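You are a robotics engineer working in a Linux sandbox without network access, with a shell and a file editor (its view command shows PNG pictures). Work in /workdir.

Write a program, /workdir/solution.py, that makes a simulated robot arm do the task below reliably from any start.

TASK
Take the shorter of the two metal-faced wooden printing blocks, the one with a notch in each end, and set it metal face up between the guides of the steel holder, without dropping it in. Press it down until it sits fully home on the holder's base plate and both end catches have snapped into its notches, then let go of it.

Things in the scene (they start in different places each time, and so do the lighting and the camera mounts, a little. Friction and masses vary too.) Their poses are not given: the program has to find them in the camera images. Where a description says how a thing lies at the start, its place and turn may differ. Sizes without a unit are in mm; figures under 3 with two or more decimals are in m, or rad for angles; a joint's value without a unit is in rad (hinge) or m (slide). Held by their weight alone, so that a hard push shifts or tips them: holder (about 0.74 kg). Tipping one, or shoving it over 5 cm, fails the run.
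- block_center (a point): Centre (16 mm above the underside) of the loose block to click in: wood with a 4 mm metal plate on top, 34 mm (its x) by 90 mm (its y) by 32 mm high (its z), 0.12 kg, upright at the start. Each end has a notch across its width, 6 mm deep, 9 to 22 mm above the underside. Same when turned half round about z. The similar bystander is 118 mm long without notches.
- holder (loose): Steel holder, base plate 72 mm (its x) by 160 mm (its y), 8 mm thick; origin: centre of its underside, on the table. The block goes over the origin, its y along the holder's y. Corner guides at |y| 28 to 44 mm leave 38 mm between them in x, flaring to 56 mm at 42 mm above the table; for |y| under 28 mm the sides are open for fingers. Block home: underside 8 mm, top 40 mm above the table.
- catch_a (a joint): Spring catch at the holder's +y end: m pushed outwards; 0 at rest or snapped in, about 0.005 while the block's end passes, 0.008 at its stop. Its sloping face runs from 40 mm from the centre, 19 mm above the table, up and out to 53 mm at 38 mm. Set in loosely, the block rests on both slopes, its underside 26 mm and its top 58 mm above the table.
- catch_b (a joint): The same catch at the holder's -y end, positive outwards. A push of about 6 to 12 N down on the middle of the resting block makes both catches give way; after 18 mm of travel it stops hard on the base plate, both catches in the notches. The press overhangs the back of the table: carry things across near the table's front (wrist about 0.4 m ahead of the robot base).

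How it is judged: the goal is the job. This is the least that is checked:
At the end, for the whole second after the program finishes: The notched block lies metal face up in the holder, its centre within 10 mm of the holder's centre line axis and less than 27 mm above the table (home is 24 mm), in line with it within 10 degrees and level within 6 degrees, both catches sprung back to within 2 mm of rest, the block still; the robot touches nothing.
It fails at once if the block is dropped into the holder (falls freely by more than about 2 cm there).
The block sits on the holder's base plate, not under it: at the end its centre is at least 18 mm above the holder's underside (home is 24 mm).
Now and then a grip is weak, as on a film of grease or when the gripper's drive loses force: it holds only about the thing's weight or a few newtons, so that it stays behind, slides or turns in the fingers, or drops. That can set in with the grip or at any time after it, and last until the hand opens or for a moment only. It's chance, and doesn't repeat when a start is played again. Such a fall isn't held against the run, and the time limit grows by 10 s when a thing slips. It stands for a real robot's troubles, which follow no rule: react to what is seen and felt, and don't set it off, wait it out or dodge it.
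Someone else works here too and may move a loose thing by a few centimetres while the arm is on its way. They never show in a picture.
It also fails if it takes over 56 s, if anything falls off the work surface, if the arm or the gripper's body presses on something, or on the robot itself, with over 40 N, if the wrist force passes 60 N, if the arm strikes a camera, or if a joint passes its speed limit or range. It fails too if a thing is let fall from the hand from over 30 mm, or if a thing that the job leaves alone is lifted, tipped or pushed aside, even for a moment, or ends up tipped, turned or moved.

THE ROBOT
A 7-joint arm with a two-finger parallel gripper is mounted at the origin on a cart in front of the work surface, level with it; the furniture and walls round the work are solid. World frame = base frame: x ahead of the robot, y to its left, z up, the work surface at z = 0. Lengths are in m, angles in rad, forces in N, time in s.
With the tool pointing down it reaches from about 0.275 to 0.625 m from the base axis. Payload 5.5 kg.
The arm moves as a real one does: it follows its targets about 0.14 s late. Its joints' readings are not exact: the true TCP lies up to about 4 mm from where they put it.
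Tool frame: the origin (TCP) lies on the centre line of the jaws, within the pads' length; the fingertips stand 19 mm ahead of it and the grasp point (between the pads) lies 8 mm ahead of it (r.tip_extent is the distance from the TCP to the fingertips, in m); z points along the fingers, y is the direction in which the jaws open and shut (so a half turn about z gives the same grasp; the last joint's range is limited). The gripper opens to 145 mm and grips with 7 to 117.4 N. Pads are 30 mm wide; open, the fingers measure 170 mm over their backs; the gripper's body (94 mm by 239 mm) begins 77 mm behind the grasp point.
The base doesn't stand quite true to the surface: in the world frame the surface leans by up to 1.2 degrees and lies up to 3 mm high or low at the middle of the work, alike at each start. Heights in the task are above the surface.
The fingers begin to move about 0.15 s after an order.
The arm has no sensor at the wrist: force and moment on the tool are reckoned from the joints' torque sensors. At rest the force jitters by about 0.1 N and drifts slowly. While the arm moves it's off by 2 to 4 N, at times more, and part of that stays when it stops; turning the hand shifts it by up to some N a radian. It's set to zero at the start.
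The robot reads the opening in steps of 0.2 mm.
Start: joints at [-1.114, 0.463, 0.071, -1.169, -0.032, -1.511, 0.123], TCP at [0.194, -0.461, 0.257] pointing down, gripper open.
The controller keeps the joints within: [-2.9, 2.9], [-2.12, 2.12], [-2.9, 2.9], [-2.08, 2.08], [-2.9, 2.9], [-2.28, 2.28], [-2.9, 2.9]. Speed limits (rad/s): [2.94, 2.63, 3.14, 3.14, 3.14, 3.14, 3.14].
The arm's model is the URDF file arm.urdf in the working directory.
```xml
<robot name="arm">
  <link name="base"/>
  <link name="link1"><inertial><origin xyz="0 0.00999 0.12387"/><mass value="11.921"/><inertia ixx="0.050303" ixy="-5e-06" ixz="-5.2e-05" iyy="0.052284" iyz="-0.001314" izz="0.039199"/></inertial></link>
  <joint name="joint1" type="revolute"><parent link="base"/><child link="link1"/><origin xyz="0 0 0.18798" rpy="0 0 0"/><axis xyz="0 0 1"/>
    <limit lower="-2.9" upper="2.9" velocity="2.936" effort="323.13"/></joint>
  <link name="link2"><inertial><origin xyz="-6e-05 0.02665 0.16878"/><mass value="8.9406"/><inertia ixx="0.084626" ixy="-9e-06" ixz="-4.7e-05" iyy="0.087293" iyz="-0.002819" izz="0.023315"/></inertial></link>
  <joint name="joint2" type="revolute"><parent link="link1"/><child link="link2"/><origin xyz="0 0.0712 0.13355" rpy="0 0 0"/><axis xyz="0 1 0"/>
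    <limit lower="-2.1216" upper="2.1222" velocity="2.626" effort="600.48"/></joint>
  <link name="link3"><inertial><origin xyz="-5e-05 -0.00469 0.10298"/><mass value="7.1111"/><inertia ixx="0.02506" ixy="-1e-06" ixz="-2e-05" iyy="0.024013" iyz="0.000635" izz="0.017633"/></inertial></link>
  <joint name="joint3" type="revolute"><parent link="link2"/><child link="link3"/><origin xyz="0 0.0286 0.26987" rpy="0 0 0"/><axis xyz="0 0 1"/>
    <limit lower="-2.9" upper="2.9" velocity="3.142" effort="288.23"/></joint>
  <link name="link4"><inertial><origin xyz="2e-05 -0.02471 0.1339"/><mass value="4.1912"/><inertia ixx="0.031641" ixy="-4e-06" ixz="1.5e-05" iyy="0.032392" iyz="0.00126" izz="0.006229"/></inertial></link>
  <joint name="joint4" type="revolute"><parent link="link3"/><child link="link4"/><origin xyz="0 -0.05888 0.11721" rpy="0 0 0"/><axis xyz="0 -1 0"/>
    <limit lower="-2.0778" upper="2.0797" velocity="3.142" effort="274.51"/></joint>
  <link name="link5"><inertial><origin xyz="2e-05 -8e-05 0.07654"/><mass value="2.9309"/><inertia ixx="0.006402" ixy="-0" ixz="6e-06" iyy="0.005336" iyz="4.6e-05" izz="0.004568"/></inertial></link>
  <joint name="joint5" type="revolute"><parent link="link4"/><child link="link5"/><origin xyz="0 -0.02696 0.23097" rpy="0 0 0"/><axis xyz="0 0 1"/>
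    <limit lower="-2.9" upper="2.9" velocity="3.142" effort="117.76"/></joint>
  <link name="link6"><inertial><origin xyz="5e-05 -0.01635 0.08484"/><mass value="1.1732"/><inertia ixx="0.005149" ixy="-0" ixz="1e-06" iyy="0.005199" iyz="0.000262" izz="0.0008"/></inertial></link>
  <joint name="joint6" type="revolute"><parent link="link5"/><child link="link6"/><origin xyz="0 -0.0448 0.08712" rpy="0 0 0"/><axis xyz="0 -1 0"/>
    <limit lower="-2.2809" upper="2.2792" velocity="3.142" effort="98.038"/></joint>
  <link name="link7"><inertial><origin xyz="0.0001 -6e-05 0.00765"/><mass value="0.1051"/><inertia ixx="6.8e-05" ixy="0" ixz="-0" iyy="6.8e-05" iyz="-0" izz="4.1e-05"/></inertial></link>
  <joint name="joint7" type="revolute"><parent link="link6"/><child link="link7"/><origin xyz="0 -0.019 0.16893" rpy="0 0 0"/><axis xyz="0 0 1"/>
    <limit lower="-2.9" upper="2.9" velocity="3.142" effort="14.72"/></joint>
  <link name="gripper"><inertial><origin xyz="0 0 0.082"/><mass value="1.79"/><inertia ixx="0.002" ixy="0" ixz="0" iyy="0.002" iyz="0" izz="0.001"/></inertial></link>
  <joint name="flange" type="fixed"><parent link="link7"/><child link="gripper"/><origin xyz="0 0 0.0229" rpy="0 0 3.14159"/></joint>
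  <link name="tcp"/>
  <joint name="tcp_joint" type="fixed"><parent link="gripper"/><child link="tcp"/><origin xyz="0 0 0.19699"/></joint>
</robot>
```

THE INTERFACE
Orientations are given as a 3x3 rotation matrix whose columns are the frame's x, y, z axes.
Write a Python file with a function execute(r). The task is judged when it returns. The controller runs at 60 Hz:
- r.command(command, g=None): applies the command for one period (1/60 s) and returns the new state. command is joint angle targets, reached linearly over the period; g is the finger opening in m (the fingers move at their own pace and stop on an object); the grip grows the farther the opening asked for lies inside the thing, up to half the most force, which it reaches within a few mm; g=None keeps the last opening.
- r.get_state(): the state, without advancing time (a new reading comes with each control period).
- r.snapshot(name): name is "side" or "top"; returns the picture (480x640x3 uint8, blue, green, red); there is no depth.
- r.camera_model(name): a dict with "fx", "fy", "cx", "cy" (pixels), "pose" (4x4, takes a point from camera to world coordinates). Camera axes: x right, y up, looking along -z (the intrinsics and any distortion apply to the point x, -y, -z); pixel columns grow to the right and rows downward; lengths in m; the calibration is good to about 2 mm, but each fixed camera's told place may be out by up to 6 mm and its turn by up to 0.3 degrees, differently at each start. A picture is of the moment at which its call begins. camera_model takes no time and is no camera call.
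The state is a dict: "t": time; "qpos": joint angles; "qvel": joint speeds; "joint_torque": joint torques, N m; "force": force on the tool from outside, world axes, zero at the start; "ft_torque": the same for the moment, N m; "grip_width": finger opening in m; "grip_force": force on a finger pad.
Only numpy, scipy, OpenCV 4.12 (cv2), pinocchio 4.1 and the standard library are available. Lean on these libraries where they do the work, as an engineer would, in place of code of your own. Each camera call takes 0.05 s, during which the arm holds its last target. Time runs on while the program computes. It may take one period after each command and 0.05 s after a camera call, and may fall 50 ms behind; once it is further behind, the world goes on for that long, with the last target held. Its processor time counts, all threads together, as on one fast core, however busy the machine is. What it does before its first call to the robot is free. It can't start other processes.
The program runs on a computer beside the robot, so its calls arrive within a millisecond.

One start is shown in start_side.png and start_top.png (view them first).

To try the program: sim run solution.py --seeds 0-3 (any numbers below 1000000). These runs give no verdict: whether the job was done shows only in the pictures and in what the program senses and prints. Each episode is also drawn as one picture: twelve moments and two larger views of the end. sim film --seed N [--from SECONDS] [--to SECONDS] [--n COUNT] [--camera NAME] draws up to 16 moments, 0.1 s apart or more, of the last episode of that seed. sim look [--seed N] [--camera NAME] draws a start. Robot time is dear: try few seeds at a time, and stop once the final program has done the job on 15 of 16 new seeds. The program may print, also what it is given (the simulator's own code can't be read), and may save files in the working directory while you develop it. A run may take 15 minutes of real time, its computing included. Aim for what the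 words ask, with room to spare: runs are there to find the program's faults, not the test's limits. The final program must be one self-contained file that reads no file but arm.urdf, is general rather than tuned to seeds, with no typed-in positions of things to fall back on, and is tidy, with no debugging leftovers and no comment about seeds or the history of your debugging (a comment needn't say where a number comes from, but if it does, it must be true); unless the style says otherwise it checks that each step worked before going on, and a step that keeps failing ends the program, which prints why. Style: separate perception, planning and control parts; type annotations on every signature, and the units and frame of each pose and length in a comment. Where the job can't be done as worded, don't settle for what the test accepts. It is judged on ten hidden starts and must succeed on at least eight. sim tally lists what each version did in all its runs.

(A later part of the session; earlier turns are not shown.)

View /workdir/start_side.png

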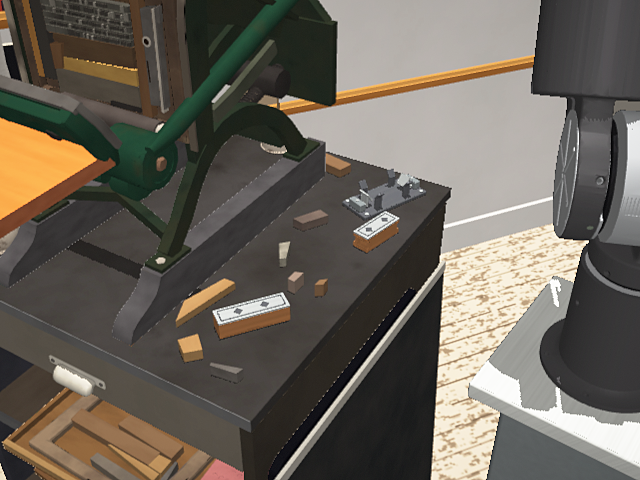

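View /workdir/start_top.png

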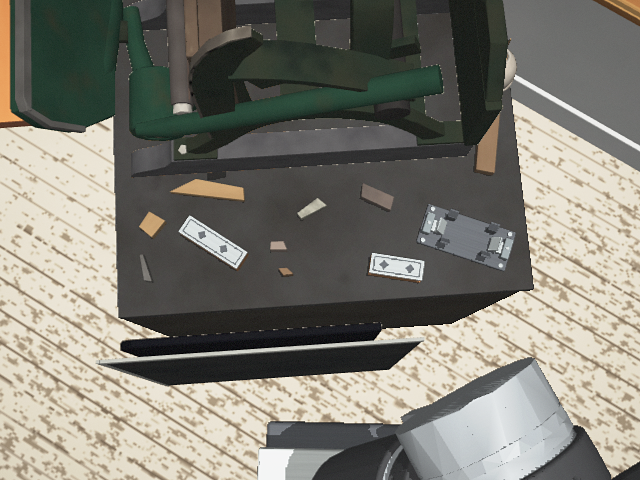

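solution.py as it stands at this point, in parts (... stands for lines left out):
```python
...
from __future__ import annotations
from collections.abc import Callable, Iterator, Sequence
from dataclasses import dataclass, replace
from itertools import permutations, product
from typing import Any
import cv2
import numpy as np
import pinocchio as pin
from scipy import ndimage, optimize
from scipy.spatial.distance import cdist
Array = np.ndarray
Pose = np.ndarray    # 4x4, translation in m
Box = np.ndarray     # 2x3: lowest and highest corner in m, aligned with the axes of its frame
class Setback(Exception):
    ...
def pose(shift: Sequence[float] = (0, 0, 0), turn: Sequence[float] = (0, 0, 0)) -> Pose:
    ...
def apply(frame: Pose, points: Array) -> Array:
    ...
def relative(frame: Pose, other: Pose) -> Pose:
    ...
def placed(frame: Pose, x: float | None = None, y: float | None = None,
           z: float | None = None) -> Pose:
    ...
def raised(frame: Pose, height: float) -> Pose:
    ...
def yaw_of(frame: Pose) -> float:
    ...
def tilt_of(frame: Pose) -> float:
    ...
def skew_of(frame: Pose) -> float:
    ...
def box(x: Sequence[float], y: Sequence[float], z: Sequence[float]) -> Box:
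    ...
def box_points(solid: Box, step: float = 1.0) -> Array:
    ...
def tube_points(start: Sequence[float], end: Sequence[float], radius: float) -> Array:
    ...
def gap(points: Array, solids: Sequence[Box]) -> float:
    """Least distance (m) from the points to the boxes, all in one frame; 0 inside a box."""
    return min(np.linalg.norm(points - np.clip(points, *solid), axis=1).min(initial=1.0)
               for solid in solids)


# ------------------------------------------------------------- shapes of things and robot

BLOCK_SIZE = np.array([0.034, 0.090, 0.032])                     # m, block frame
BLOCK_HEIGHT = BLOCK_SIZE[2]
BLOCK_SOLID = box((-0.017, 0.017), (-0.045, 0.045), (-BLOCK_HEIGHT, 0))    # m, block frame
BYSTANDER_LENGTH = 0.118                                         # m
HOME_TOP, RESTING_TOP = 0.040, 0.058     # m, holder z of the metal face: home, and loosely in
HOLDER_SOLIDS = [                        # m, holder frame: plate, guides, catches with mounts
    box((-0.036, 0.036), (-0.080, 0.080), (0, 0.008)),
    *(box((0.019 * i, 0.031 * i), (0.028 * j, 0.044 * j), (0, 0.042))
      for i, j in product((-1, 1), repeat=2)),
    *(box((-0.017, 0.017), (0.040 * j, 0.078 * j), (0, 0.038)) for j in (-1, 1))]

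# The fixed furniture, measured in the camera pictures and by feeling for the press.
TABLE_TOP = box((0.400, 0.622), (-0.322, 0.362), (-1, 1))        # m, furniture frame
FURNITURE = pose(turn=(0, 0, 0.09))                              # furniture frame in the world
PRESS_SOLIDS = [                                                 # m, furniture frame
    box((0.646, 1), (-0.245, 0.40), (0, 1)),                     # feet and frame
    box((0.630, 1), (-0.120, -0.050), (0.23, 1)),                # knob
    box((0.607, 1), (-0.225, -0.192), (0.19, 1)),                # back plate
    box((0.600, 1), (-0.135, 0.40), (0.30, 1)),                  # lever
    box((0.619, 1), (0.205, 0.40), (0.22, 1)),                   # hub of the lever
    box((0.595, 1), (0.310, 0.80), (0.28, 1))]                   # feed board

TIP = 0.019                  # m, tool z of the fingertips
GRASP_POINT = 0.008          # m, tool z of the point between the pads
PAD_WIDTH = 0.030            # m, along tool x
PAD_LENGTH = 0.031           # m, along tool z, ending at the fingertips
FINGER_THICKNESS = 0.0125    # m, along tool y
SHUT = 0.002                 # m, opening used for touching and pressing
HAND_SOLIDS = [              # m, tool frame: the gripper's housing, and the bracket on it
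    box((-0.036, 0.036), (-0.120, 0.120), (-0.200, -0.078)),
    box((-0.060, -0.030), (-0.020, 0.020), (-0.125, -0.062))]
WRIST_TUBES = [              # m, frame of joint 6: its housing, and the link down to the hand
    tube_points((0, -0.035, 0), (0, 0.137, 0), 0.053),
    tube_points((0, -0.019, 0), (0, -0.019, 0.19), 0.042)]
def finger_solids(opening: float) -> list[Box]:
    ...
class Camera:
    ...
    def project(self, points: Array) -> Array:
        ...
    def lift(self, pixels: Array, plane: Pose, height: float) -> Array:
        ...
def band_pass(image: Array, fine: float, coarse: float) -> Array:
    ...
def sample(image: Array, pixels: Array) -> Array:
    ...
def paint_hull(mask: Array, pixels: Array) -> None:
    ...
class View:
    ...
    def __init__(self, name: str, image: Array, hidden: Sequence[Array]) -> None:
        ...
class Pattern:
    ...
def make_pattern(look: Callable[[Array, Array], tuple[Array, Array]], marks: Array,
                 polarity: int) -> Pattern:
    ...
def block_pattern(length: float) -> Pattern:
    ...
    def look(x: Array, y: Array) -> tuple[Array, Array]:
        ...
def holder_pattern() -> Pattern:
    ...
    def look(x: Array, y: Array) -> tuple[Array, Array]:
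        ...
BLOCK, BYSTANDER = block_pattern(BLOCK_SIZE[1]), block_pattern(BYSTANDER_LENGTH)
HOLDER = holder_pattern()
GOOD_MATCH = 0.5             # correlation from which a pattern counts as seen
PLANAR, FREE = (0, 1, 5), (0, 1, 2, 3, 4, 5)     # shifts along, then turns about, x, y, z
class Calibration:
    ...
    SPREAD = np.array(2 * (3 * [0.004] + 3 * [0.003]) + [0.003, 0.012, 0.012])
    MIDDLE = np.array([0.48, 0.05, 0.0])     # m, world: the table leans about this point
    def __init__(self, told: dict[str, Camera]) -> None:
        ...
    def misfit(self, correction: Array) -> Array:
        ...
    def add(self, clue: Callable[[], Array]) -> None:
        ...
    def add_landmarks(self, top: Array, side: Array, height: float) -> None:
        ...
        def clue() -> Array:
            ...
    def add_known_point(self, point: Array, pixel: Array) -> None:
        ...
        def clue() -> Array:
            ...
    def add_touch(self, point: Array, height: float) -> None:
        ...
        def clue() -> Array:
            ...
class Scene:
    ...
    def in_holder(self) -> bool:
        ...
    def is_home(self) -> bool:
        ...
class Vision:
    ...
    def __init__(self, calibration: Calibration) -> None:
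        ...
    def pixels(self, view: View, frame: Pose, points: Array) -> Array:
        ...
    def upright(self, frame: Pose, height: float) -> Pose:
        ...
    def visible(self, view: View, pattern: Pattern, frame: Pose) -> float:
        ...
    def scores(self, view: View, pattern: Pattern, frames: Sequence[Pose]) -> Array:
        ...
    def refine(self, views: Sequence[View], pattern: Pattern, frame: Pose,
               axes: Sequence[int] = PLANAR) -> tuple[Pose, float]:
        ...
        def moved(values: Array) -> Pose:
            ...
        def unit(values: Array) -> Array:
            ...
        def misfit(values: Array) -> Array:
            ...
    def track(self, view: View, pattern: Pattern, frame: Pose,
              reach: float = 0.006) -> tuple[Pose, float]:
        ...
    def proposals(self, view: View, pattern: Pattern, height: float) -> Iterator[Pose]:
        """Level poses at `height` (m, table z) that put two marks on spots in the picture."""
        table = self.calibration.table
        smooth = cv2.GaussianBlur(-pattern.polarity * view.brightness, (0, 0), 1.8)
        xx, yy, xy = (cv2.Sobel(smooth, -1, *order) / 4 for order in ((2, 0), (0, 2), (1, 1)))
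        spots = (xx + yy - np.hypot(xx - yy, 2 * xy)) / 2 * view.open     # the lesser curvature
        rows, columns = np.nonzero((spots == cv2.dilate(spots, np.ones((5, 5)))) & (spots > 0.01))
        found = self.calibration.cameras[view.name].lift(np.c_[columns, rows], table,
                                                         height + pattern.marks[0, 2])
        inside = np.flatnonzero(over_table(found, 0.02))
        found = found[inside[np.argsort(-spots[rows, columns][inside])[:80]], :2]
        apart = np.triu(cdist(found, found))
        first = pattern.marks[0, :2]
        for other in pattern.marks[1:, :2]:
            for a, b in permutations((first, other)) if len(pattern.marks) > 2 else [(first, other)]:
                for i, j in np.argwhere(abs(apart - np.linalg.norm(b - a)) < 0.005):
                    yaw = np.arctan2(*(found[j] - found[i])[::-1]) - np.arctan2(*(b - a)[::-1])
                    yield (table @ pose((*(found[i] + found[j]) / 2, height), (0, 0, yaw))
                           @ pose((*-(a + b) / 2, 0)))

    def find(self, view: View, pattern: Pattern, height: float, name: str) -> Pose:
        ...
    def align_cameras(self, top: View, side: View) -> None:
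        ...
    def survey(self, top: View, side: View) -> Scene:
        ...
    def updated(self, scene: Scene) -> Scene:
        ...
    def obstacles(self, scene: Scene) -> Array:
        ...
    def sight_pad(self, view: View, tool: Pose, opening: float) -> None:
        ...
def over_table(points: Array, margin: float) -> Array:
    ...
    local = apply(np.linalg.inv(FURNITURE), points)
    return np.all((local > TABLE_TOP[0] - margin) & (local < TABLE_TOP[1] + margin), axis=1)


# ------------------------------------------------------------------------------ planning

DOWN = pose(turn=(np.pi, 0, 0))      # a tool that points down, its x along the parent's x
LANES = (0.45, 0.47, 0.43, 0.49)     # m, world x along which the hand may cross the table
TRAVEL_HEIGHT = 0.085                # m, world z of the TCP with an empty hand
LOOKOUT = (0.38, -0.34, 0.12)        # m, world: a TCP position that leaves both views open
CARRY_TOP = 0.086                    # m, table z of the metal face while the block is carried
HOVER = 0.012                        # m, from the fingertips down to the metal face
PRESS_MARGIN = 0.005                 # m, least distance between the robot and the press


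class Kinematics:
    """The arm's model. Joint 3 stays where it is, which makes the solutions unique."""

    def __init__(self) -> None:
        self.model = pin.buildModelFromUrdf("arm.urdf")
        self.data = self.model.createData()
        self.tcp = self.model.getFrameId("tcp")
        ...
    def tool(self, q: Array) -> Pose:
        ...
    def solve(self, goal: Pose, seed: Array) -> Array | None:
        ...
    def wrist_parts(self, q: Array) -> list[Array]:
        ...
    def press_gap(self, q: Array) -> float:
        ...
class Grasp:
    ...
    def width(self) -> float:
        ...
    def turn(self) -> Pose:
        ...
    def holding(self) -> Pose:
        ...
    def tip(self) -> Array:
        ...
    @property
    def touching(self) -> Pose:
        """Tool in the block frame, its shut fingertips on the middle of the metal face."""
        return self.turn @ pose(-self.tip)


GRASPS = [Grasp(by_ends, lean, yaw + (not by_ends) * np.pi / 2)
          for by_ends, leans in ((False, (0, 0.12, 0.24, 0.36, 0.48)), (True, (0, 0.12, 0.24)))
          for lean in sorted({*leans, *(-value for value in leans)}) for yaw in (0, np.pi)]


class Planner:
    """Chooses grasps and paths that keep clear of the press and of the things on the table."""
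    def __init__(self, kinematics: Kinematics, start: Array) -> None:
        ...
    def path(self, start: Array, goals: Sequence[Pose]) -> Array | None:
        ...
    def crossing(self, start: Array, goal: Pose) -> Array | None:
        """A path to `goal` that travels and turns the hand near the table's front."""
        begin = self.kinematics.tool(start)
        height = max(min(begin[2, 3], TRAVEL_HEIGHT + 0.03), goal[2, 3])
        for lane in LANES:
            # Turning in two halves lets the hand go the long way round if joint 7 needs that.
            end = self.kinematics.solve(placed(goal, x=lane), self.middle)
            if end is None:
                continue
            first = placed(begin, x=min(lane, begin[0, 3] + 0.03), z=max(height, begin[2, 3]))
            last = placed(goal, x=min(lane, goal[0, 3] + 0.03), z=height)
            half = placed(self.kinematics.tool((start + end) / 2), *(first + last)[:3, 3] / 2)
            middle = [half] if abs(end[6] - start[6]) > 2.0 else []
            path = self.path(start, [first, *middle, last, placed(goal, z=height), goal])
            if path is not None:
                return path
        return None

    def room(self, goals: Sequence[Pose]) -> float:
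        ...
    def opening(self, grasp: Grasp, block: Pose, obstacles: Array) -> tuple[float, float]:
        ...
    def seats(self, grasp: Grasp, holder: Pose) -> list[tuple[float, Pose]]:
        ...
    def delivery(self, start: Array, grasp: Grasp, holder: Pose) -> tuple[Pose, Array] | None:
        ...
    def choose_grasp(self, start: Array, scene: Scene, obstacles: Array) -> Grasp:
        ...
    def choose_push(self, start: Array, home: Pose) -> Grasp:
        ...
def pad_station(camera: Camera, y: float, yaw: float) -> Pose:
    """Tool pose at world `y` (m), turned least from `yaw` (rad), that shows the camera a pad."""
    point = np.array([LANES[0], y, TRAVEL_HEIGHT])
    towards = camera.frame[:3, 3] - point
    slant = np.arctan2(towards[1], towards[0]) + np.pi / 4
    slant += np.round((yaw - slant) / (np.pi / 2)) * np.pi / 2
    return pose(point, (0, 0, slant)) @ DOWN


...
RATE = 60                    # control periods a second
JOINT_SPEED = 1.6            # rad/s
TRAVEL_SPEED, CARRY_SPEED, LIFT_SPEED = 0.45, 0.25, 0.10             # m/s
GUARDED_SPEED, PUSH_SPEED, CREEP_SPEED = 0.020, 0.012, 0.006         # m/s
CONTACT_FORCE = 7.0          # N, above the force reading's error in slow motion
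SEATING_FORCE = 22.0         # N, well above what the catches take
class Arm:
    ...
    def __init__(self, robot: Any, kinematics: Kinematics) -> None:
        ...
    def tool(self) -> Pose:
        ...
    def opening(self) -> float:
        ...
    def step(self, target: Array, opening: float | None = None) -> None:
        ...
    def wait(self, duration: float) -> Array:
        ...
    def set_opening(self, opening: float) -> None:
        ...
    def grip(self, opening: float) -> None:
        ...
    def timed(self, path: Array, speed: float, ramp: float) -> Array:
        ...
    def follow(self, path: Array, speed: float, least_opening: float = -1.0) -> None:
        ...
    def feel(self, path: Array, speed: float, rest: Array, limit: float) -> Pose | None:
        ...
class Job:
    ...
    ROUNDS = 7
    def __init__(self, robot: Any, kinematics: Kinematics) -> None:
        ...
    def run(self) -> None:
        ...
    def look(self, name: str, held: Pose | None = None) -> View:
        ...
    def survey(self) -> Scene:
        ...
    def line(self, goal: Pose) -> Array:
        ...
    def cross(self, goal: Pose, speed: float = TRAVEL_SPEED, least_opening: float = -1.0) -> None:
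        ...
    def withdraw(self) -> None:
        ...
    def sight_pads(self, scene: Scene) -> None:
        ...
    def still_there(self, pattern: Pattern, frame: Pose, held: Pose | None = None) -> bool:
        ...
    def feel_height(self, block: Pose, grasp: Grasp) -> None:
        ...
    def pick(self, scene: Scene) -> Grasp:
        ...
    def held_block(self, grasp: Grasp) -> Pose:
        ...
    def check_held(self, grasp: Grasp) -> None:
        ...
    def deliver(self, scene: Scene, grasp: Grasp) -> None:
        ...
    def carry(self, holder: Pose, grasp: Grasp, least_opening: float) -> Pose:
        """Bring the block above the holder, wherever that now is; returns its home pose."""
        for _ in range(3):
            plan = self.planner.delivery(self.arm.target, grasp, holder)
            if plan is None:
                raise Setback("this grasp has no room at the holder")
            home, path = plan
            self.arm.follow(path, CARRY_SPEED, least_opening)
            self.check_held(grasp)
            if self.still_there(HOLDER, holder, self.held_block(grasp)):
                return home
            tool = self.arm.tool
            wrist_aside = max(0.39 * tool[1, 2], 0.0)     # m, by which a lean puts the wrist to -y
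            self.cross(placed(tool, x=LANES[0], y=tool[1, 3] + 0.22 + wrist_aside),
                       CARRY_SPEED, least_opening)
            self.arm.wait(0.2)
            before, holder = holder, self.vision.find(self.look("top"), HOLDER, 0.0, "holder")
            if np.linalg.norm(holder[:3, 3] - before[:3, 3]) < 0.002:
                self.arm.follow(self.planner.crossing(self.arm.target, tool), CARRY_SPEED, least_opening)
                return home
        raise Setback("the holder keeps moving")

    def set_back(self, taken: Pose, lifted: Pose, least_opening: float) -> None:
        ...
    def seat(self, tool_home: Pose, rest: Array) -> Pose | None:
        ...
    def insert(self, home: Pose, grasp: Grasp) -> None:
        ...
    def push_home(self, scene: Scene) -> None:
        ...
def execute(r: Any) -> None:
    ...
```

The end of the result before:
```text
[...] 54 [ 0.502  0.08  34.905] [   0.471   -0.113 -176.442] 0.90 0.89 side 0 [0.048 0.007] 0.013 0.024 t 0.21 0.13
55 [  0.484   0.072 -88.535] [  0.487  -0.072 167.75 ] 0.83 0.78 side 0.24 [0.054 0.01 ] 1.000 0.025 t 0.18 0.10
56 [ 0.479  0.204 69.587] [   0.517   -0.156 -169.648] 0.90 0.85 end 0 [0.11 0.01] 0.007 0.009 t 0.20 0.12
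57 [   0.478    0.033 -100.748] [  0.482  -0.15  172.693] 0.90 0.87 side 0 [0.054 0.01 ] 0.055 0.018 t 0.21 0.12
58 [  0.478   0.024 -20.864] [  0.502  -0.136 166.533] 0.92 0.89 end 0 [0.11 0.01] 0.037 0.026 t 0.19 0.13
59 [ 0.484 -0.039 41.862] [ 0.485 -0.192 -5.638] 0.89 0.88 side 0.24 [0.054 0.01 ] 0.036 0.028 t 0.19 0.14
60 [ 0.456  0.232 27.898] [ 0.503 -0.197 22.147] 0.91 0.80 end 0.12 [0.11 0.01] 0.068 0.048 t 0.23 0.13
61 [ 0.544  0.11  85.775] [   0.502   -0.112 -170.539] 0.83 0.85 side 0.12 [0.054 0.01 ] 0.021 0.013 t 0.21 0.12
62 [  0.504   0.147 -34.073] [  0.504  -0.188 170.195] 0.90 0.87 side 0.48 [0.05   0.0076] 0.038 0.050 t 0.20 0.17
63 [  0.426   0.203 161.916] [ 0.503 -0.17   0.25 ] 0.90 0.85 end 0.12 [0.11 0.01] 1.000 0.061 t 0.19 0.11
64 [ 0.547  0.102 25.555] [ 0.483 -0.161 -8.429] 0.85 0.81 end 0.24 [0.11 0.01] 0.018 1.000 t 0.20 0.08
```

```bash
cd /workdir; python3 - <<'E'
s=open('solution.py').read()
s=s.replace("""    box((0.646, 1), (-0.245, 0.40), (0, 1)),                     # feet and frame
""","""    box((0.638, 1), (-0.245, 0.36), (0, 0.095)),                 # rail
    box((0.646, 1), (-0.222, 0.40), (0, 1)),                     # frame
""")
s=s.replace("LANES = (0.45, 0.47, 0.43, 0.49)     # m, world x along which","LANES = (0.455, 0.475, 0.435, 0.495)     # m, furniture x along which")
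s=s.replace("TRAVEL_HEIGHT = 0.085","TRAVEL_HEIGHT = 0.082")
s=s.replace("(0, 0.12, 0.24, 0.36, 0.48))","(0, 0.14, 0.28, 0.38, 0.48, 0.56))")
s=s.replace("self.kinematics.solve(placed(goal, x=lane), self.middle)","self.kinematics.solve(into_lane(goal, lane), self.middle)")
s=s.replace("placed(begin, x=min(lane, begin[0, 3] + 0.03), z=max(height, begin[2, 3]))","placed(into_lane(begin, lane), z=max(height, begin[2, 3]))")
s=s.replace("placed(goal, x=min(lane, goal[0, 3] + 0.03), z=height)","placed(into_lane(goal, lane), z=height)")
s=s.replace('''class Kinematics:''','''def into_lane(tool: Pose, lane: float) -> Pose:
    """`tool` drawn back to furniture x = `lane` (m), or moved a little way out towards it."""
    local = relative(FURNITURE, tool)
    return FURNITURE @ placed(local, x=min(lane, local[0, 3] + 0.03))


class Kinematics:''')
s=s.replace("point = np.array([LANES[0], y, TRAVEL_HEIGHT])","point = into_lane(pose((1, min(y, 0.3), TRAVEL_HEIGHT)), LANES[0])[:3, 3]")
s=s.replace("point = into_lane(pose((1, min(y, 0.3), TRAVEL_HEIGHT)), LANES[0])[:3, 3]","point = into_lane(pose((0.5, min(y, 0.28), TRAVEL_HEIGHT)), LANES[0])[:3, 3]")
s=s.replace("self.cross(placed(tool, x=LANES[0], y=tool[1, 3] + 0.22 + wrist_aside),","self.cross(into_lane(placed(tool, y=tool[1, 3] + 0.22 + wrist_aside), LANES[0]),")
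s=s.replace("over_table(found, 0.02)","over_table(found, 0.005)").replace("[:80]]","[:120]]")
open('solution.py','w').write(s)
E
OMP_NUM_THREADS=1 python3 off2.py | cut -c1-170
```

```text
1 [   0.503    0.135 -103.147] [ 0.493 -0.127 20.529] 0.89 0.87 side 0 [0.044 0.005] 0.020 0.014 t 0.17 0.15
2 [  0.485   0.221 156.487] [  0.518  -0.149 -18.691] 0.88 0.88 side 0.48 [0.054 0.01 ] 0.030 0.030 t 0.19 0.16
3 [ 0.538  0.111 41.2  ] [   0.466   -0.152 -176.347] 0.90 0.91 side 0.56 [0.054 0.01 ] 0.012 0.037 t 0.18 0.12
4 [  0.479   0.237 -18.777] [  0.504  -0.15  160.823] 0.88 0.87 side 0.48 [0.054 0.01 ] 0.027 0.034 t 0.20 0.20
5 [ 0.498  0.077 44.58 ] [  0.499  -0.162 170.326] 0.89 0.88 side 0.38 [0.054 0.01 ] 0.035 0.019 t 0.22 0.16
6 [0.484 0.043 0.337] [  0.565  -0.185 174.033] 0.88 0.85 end 0.24 [0.108 0.009] 1.000 0.040 t 0.18 0.23
7 [ 0.468  0.335 74.236] [  0.524  -0.135 167.413] 0.91 0.81 side 0.56 [0.054 0.009] 1.000 0.015 t 0.23 0.13
8 no grasp leaves room for the hand at both the block and the holder
    [   0.5156    0.1334    0.032  -123.0492    0.    ] [   0.5313   -0.1861    0.     -166.7167    0.    ] False
      Grasp(by_ends=False, lean=-0.48, yaw=4.71238898038469) 0.043 0.007 (np.float64(0.054000000000000006), np.float64(0.01)) False False
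      Grasp(by_ends=False, lean=-0.38, yaw=4.71238898038469) 0.036 0.002 (np.float64(0.054000000000000006), np.float64(0.01)) True False
      Grasp(by_ends=False, lean=0.38, yaw=1.5707963267948966) 0.036 0.002 (np.float64(0.054000000000000006), np.float64(0.01)) True False
      Grasp(by_ends=False, lean=0.48, yaw=1.5707963267948966) 0.043 0.007 (np.float64(0.054000000000000006), np.float64(0.01)) False False
      Grasp(by_ends=True, lean=-0.24, yaw=0.0) 0.004 0.058 (np.float64(0.108), np.float64(0.008745989878869875)) False False
      Grasp(by_ends=True, lean=-0.12, yaw=0.0) 0.004 0.028 (np.float64(0.108), np.float64(0.00874598987886982)) False False
      Grasp(by_ends=True, lean=0.12, yaw=3.141592653589793) 0.004 0.028 (np.float64(0.108), np.float64(0.00874598987886982)) False False
      Grasp(by_ends=True, lean=0.24, yaw=3.141592653589793) 0.004 0.061 (np.float64(0.108), np.float64(0.008745989878869875)) False False
9 [  0.499   0.057 128.6  ] [   0.505   -0.146 -167.302] 0.88 0.85 side 0.56 [0.054 0.01 ] 0.085 0.026 t 0.19 0.18
10 [  0.462   0.212 -63.229] [  0.524  -0.166 -15.988] 0.89 0.88 side 0.28 [0.054 0.01 ] 0.107 0.009 t 0.20 0.13
11 [  0.445   0.061 158.606] [  0.493  -0.163 158.418] 0.88 0.85 side 0.28 [0.054 0.01 ] 0.055 0.036 t 0.22 0.21
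12 [  0.482   0.252 157.855] [  0.5    -0.13  165.317] 0.89 0.85 side 0.56 [0.054 0.01 ] 0.038 0.022 t 0.20 0.17
13 [0.463 0.225 7.261] [  0.561  -0.143 168.907] 0.88 0.90 end 0.24 [0.11 0.01] 1.000 0.035 t 0.14 0.14
14 [   0.474    0.014 -166.675] [ 0.5   -0.194 16.579] 0.88 0.85 end 0.12 [0.11 0.01] 1.000 0.054 t 0.18 0.15
15 [ 0.463  0.035 14.346] [  0.536  -0.155 159.386] 0.89 0.85 side 0.48 [0.054 0.01 ] 0.034 0.032 t 0.18 0.12
16 [ 0.454  0.228 66.947] [  0.481  -0.115 173.029] 0.90 0.86 side -0.14 [0.054 0.01 ] 0.023 0.023 t 0.20 0.15
17 [  0.463   0.024 155.949] [  0.48   -0.155 173.989] 0.91 0.90 side 0.28 [0.054 0.01 ] 0.044 0.024 t 0.18 0.12
18 [  0.511   0.057 -34.765] [  0.525  -0.169 161.021] 0.91 0.89 side 0.38 [0.054 0.01 ] 0.026 0.036 t 0.17 0.15
19 [  0.515   0.043 -79.718] [  0.519  -0.142 159.941] 0.87 0.86 side 0.28 [0.054 0.01 ] 0.100 0.008 t 0.17 0.11
20 [  0.524   0.03  136.425] [ 0.495 -0.169  1.095] 0.90 0.89 side 0.56 [0.054 0.01 ] 0.051 0.024 t 0.17 0.16
21 [  0.468   0.065 -22.268] [  0.528  -0.155 -18.936] 0.90 0.82 side 0.48 [0.054 0.01 ] 0.055 0.031 t 0.18 0.14
22 [  0.473   0.027 128.556] [   0.507   -0.166 -173.105] 0.89 0.86 end 0.24 [0.11 0.01] 0.035 1.000 t 0.17 0.10
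23 [  0.498   0.237 -12.271] [  0.551  -0.178 162.155] 0.90 0.90 side -0.56 [0.054 0.01 ] 0.019 0.050 t 0.21 0.19
24 [  0.466   0.24  -55.139] [   0.531   -0.192 -179.716] 0.86 0.81 end 0.24 [0.11   0.0064] 0.018 0.078 t 0.18 0.11
25 [ 0.486  0.239 17.568] [ 0.525 -0.172 -6.124] 0.90 0.84 end 0.12 [0.11 0.01] 0.058 0.043 t 0.19 0.13
26 [  0.511  -0.016 165.506] [ 0.475 -0.193  9.505] 0.86 0.89 end 0.12 [0.11 0.01] 0.042 1.000 t 0.17 0.18
27 [  0.452   0.255 162.74 ] [  0.525  -0.176 171.964] 0.88 0.85 side -0.38 [0.054 0.01 ] 0.036 0.025 t 0.19 0.13
28 [0.522 0.364 3.156] [  0.506  -0.157 158.704] 0.87 0.85 end 0.12 [0.102  0.0056] 0.026 0.047 t 0.20 0.13
29 [  0.496   0.252 169.407] [  0.532  -0.185 -10.761] 0.88 0.89 side -0.56 [0.054 0.01 ] 0.018 0.048 t 0.19 0.21
30 [  0.543   0.1   139.931] [   0.464   -0.078 -175.858] 0.90 0.89 side -0.56 [0.054 0.01 ] 0.023 0.035 t 0.21 0.13
31 [ 0.475  0.259 68.967] [  0.525  -0.162 178.619] 0.88 0.72 side 0.48 [0.054 0.01 ] 0.090 0.011 t 0.20 0.14
32 [ 0.468  0.105 20.25 ] [  0.492  -0.169 171.786] 0.88 0.82 end 0 [0.11 0.01] 0.059 0.030 t 0.18 0.17
33 [  0.498   0.289 127.187] [  0.492  -0.182 -11.258] 0.81 0.80 side 0.28 [0.054 0.01 ] 0.036 0.033 t 0.17 0.13
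34 [   0.545    0.074 -149.522] [ 0.522 -0.161  6.739] 0.89 0.88 end 0.24 [0.11   0.0094] 0.013 1.000 t 0.18 0.13
35 [   0.47     0.036 -159.858] [   0.534   -0.17  -159.671] 0.89 0.91 end -0.12 [0.11 0.01] 0.029 0.024 t 0.19 0.13
36 [  0.432   0.195 160.963] [ 0.567 -0.163 -4.373] 0.90 0.85 end 0.24 [0.11 0.01] 1.000 0.042 t 0.21 0.16
37 [  0.496   0.104 129.322] [   0.55    -0.176 -170.849] 0.90 0.86 end 0.24 [0.11 0.01] 0.007 0.050 t 0.21 0.17
38 [ 0.483  0.021 -0.531] [ 0.512 -0.179  6.103] 0.89 0.89 end 0.12 [0.11 0.01] 1.000 0.050 t 0.18 0.20
39 [  0.465   0.056 -15.666] [  0.513  -0.16  171.078] 0.87 0.89 side 0.48 [0.054 0.01 ] 0.047 0.025 t 0.19 0.15
40 [  0.479   0.072 -51.41 ] [  0.51   -0.182 159.872] 0.89 0.88 side 0.14 [0.05   0.0073] 0.046 0.030 t 0.23 0.18
41 [   0.505    0.026 -168.128] [   0.482   -0.193 -164.905] 0.89 0.92 side 0.48 [0.054 0.01 ] 0.019 0.029 t 0.21 0.19
42 [ 0.445  0.237 16.12 ] [   0.53    -0.166 -171.105] 0.86 0.83 end 0.12 [0.11 0.01] 1.000 0.035 t 0.18 0.12
43 [  0.479   0.341 174.147] [ 0.496 -0.169 15.513] 0.90 0.88 end 0 [0.11 0.01] 0.029 0.026 t 0.20 0.15
44 [   0.483    0.354 -133.799] [   0.496   -0.146 -158.526] 0.86 0.88 side 0.48 [0.054 0.01 ] 0.032 0.029 t 0.21 0.15
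45 [   0.463    0.054 -174.783] [   0.518   -0.16  -165.805] 0.86 0.85 side -0.56 [0.054 0.01 ] 0.029 0.021 t 0.22 0.17
46 [ 0.464  0.291 39.492] [ 0.523 -0.196  5.414] 0.87 0.85 side 0.48 [0.054 0.01 ] 0.042 0.030 t 0.20 0.15
47 [ 0.481  0.32  77.416] [  0.566  -0.183 162.005] 0.87 0.88 side 0.48 [0.05   0.0078] 0.095 0.043 t 0.20 0.18
48 [0.47  0.058 1.607] [   0.508   -0.156 -170.968] 0.88 0.81 side -0.56 [0.054 0.01 ] 0.026 0.023 t 0.20 0.15
49 [  0.469   0.234 -60.638] [ 0.512 -0.182  5.474] 0.89 0.88 end 0.24 [0.11 0.01] 0.010 1.000 t 0.21 0.11
50 [  0.48    0.209 -45.453] [   0.522   -0.17  -158.476] 0.89 0.88 side 0.56 [0.054 0.01 ] 0.080 0.026 t 0.19 0.18
51 no grasp leaves room for the hand at both the block and the holder
    [ 0.4813  0.0678  0.032  98.2894  0.    ] [  0.562   -0.1804   0.     167.1473   0.    ] False
      Grasp(by_ends=True, lean=0.12, yaw=0.0) 0.004 0.008 (np.float64(0.11), np.float64(0.01)) False False
      Grasp(by_ends=True, lean=0.12, yaw=3.141592653589793) 0.004 0.008 (np.float64(0.11), np.float64(0.01)) False False
      Grasp(by_ends=True, lean=0.24, yaw=0.0) 0.004 0.033 (np.float64(0.11), np.float64(0.01)) False False
      Grasp(by_ends=True, lean=0.24, yaw=3.141592653589793) 0.004 0.033 (np.float64(0.11), np.float64(0.01)) False False
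52 [  0.45    0.254 152.153] [  0.52   -0.158 157.466] 0.91 0.89 side 0.38 [0.054 0.01 ] 0.054 0.033 t 0.22 0.15
53 [   0.443    0.052 -169.114] [ 0.488 -0.146 19.8  ] 0.89 0.86 side 0.38 [0.054 0.01 ] 0.029 0.027 t 0.21 0.16
54 [ 0.502  0.08  34.905] [   0.471   -0.113 -176.442] 0.90 0.89 side 0 [0.048 0.007] 0.013 0.024 t 0.20 0.16
55 [  0.484   0.072 -88.535] [  0.487  -0.072 167.75 ] 0.83 0.78 side -0.14 [0.054 0.01 ] 0.099 0.015 t 0.24 0.14
56 [ 0.479  0.204 69.587] [   0.517   -0.156 -169.648] 0.90 0.85 side -0.38 [0.054 0.01 ] 0.082 0.006 t 0.18 0.15
57 [   0.478    0.033 -100.748] [  0.482  -0.15  172.693] 0.90 0.87 side 0 [0.054 0.01 ] 0.055 0.018 t 0.21 0.14
58 [  0.478   0.024 -20.864] [  0.502  -0.136 166.533] 0.92 0.89 side 0.56 [0.054 0.01 ] 0.056 0.022 t 0.19 0.14
59 [ 0.484 -0.039 41.862] [ 0.485 -0.192 -5.638] 0.89 0.88 side 0.28 [0.054 0.01 ] 0.041 0.034 t 0.19 0.16
60 [ 0.456  0.232 27.898] [ 0.503 -0.197 22.147] 0.91 0.80 end 0.12 [0.11 0.01] 0.068 0.048 t 0.22 0.14
61 [ 0.544  0.11  85.775] [   0.502   -0.112 -170.539] 0.83 0.85 side 0.14 [0.054 0.01 ] 0.024 0.013 t 0.21 0.14
62 [  0.504   0.147 -34.073] [  0.504  -0.188 170.195] 0.90 0.87 side -0.38 [0.05   0.0079] 0.024 0.041 t 0.19 0.22
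63 [  0.426   0.203 161.916] [ 0.503 -0.17   0.25 ] 0.90 0.85 end 0.12 [0.11 0.01] 1.000 0.061 t 0.19 0.18
64 [ 0.547  0.102 25.555] [ 0.483 -0.161 -8.429] 0.85 0.81 end 0.24 [0.11 0.01] 0.018 1.000 t 0.21 0.12
```

```bash
cd /workdir; cat > dbg.py <<'E'

import pickle
np.set_printoptions(suppress=True,precision=4,linewidth=200)
def _P(T): return np.r_[T[:3,3]*1000,np.degrees([yaw_of(T),tilt_of(T)])].round(1)
_J={'shots':[],'log':[]}
def _t(): return '%.1f'%_J['arm'].state['t']
def _wrap(c,n,f):
    o=getattr(c,n)
    def w(s,*a,**k):
        x=o(s,*a,**k);f(s,x,*a);return x
    setattr(c,n,w)
_wrap(Arm,'__init__',lambda s,x,*a:_J.update(arm=s))
_wrap(Arm,'step',lambda s,x,*a:_J['log'].append(s.state))
def _look(s,x,*a): _J['shots'].append((x.name,s.arm.state,x.image.astype('u1'),x.open.astype('u1')));_J['job']=s
_wrap(Job,'look',_look)
_wrap(Job,'survey',lambda s,x:print(_t(),'survey B',_P(x.block),'H',_P(x.holder),'rel',_P(relative(x.holder,x.block)),x.on_table))
_wrap(Planner,'choose_grasp',lambda s,x,q,sc,o:print(_t(),x,_P(sc.block)))
_wrap(Arm,'feel',lambda s,x,p,v,r,l:print(_t(),'feel',v,'none' if x is None else 'short %.1f'%(1000*(x[2,3]-s.kinematics.tool(p[-1])[2,3])),(s.state['force']-r).round(1)))
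_tr=Vision.track
def _track(s,v,p,f,reach=.006):
    x=_tr(s,v,p,f,reach)
    if reach==.006: print(_t(),' see','B' if p is BLOCK else 'H','vis %.2f sc %.2f'%(s.visible(v,p,f),x[1]),_P(relative(f,x[0]))[[0,1,3]],'w %.1f f %.0f'%(_J['arm'].opening*1000,_J['arm'].state['grip_force']))
    return x
Vision.track=_track
_ex=execute
def execute(r):
    try: _ex(r)
    finally:
        c=_J['job'].calibration;m=c.misfit(c.correction);print('table',(c.correction*c.SPREAD)[12:],'misfit',abs(m[:15]).max().round(1),m[-5:].round(1))
        pickle.dump(({n:r.camera_model(n) for n in('top','side')},_J['shots'],_J['log'],c.correction),open('/workdir/data/r_%d.pkl'%int(r.camera_model('top')['pose'][0,3]*1e6),'wb'));print('id',int(r.camera_model('top')['pose'][0,3]*1e6))
E
cat > go <<'E'
cat solution.py dbg.py > dev.py; sim run dev.py --seeds $1
E
chmod +x go; ./go 1-2; ./go 13
```

```text
seed 1: ran (24.73 s, 0.67 s of it while the program computed)
  peaks (forces smoothed over 0.04 s; joint_speed as a share of its limit): {'wrist_N': 49.02, 'joint_speed': 0.51}
  printed:
    0.0 survey B [ 498.4  131.7   32.5 -103.1    0.3] H [ 487.8 -129.5    1.4   20.5    0.3] rel [ 101.2  240.9   32.  -123.6    0. ] True
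    3.8 Grasp(by_ends=False, lean=0, yaw=4.71238898038469) [ 502.6  128.    34.3 -103.1    0.4]
    7.8  see B vis 0.55 sc 0.66 [-1.6 -0.8  1.2] w 2.0 f 0
    9.2 feel 0.012 short 8.6 [-6.   2.8 29.6]
    10.8  see B vis 0.56 sc 0.65 [ 0.9 -3.  -1. ] w 44.0 f 0
    12.4 feel 0.02 none [-1.5 -0.4 -0.1]
    14.1  see B vis 0.21 sc 0.64 [-0.8 -3.6  0.1] w 33.7 f 59
    16.2  see B vis 0.51 sc 0.43 [ 1.3 -0.6  0.3] w 33.7 f 59
    22.0 feel 0.02 none [-1.4  0.7 -0.4]
    Setback at 22.4 s: the block has shifted in the fingers.
    Stopping: the hand has no free way across the table.
    table [ 0.0026 -0.0075  0.0025] misfit 0.9 [ 0.8 -0.5 -0.8  0.1 -0. ]
    id 277578
seed 2: ran (30.64 s, 1.06 s of it while the program computed)
  peaks (forces smoothed over 0.04 s; joint_speed as a share of its limit): {'wrist_N': 26.98, 'joint_speed': 0.51}; upsets: ['block was moved 19 mm at 3.2 s']
  printed:
    0.0 survey B [490.  216.4  31.3 156.5   0.6] H [ 524.4 -154.1   -0.7  -18.7    0.6] rel [-151.8  339.7   32.   175.2    0. ] True
    4.0 Grasp(by_ends=False, lean=0.48, yaw=4.71238898038469) [486.2 212.9  31.3 156.4   0.7]
    7.3  see B vis 0.72 sc 0.28 [ 4.5  1.7 -0.2] w 2.0 f 0
    Setback at 7.3 s: the block has been moved.
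    10.1 survey B [503.  203.9  31.2 -23.6   0.7] H [ 519.8 -157.6    1.1  -18.8    0.7] rel [-132.9  336.4   32.    -4.8    0. ] True
    10.1 Grasp(by_ends=False, lean=0.56, yaw=1.5707963267948966) [503.  203.9  31.2 -23.6   0.7]
    12.7  see B vis 0.73 sc 0.57 [-1.1 -0.2 -2.7] w 2.0 f 0
    14.0 feel 0.012 short 10.7 [-2.2 -2.7 13.6]
    15.6  see B vis 0.45 sc 0.69 [1.1 0.1 0.4] w 54.0 f 0
    17.5 feel 0.02 none [ 0.3 -1.  -2.1]
    19.3  see B vis 0.27 sc 0.70 [-2.2 -0.3  1.4] w 33.7 f 59
    22.0  see H vis 0.90 sc 0.51 [-0.2  0.1  0.4] w 33.7 f 59
    24.0 feel 0.02 none [ 0.4 -1.4  3.7]
    25.2 feel 0.012 none [ 0.8 -0.6  0.7]
    26.5 feel 0.006 short 3.6 [-3.5 -5.4 23.5]
    29.1 survey B [ 518.7 -153.9   41.4  -17.9    3.3] H [ 518.8 -153.4    2.5  161.6    0.6] rel [   0.3    0.9   38.9 -179.6    3.7] False
    The block is home in the holder.
    table [ 0.0019 -0.005   0.0095] misfit 1.6 [ 0.5 -0.8 -0.3  0.7  0.1]
    id 264113
seed 1 drawn, picture: /workdir/pics/film_6_1.png
seed 2 drawn, picture: /workdir/pics/film_6_2.png
2 run
seed 13: stopped at 56.00 s: out of time (56.0 s, 2.92 s of it while the program computed)
  peaks (forces smoothed over 0.04 s; joint_speed as a share of its limit): {'wrist_N': 35.24, 'joint_speed': 0.51}; upsets: ['block was moved 32 mm at 3.0 s']
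  printed:
    0.0 survey B [462.7 215.5  32.1   7.5   0.2] H [ 561.7 -152.9   -0.3  -11.     0.2] rel [-167.5  342.7   32.    18.5    0. ] True
    4.0 Grasp(by_ends=True, lean=0.24, yaw=0.0) [463.6 215.   32.2   7.5   0.2]
    6.0  see B vis 0.70 sc 0.27 [ 2.8 -8.7 -0.8] w 2.0 f 0
    Setback at 6.0 s: the block has been moved.
    8.8 survey B [ 446.2  188.    32.3 -172.5    0.2] H [ 562.2 -153.5    0.6  -11.1    0.2] rel [-179.4  312.8   32.  -161.5    0. ] True
    8.8 Grasp(by_ends=True, lean=0.24, yaw=3.141592653589793) [ 446.2  188.    32.3 -172.5    0.2]
    11.2  see B vis 0.78 sc 0.58 [ 0.6  0.1 -0.7] w 2.0 f 0
    12.4 feel 0.012 short 10.9 [-4.9 -0.9 19. ]
    14.0  see B vis 0.38 sc 0.47 [3.  2.3 0.4] w 110.0 f 0
    Setback at 14.0 s: the block has been moved.
    16.7 survey B [442.8 187.3  34.2   7.8   0.2] H [ 560.9 -151.4    2.2  -11.     0.2] rel [-180.9  309.7   32.    18.9    0. ] True
    16.7 Grasp(by_ends=True, lean=0.24, yaw=0.0) [442.8 187.3  34.2   7.8   0.2]
    20.0  see B vis 0.34 sc 0.85 [-0.6 -0.   0.1] w 110.0 f 0
    21.4 feel 0.02 none [-0.3  0.5  0.6]
    25.8  see B vis 0.46 sc 0.44 [-1.6  0.5  4.8] w 89.7 f 59
    31.8 feel 0.02 none [-0.6 -0.   5. ]
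    Setback at 32.3 s: the block has shifted in the fingers.
    35.1 survey B [ 442.9  187.    34.2 -172.2    0.2] H [ 560.9 -151.4    2.2  -11.     0.2] rel [-180.7  309.5   32.  -161.1    0. ] True
    35.1 Grasp(by_ends=True, lean=0.24, yaw=3.141592653589793) [ 442.9  187.    34.2 -172.2    0.2]
    38.6  see B vis 0.34 sc 0.27 [-7.8  0.8  0.1] w 110.0 f 0
    Setback at 38.6 s: the block has been moved.
    41.3 survey B [ 442.9  187.    34.2 -172.2    0.2] H [ 560.9 -151.4    2.2  -11.     0.2] rel [-180.7  309.5   32.  -161.1    0. ] True
    41.3 Grasp(by_ends=True, lean=0.24, yaw=3.141592653589793) [ 442.9  187.    34.2 -172.2    0.2]
    44.8  see B vis 0.34 sc 0.27 [-7.8  0.9  0.1] w 110.0 f 0
    Setback at 44.8 s: the block has been moved.
    47.5 survey B [ 442.9  187.    34.2 -172.2    0.2] H [ 560.9 -151.4    2.2  -11.     0.2] rel [-180.7  309.5   32.  -161.1    0. ] True
    47.5 Grasp(by_ends=True, lean=0.24, yaw=3.141592653589793) [ 442.9  187.    34.2 -172.2    0.2]
    50.8  see B vis 0.34 sc 0.28 [-7.8  0.8  0.1] w 110.0 f 0
    Setback at 50.8 s: the block has been moved.
    53.5 survey B [ 442.9  187.    34.2 -172.2    0.2] H [ 560.9 -151.4    2.2  -11.1    0.2] rel [-180.7  309.5   32.  -161.1    0. ] True
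    53.5 Grasp(by_ends=True, lean=0.24, yaw=3.141592653589793) [ 442.9  187.    34.2 -172.2    0.2]
    table [ 0.0022 -0.0013  0.0035] misfit 0.8 [ 0.5 -0.3 -0.4  0.2  0.1]
seed 13 drawn, picture: /workdir/pics/film_7_13.png
1 run
```

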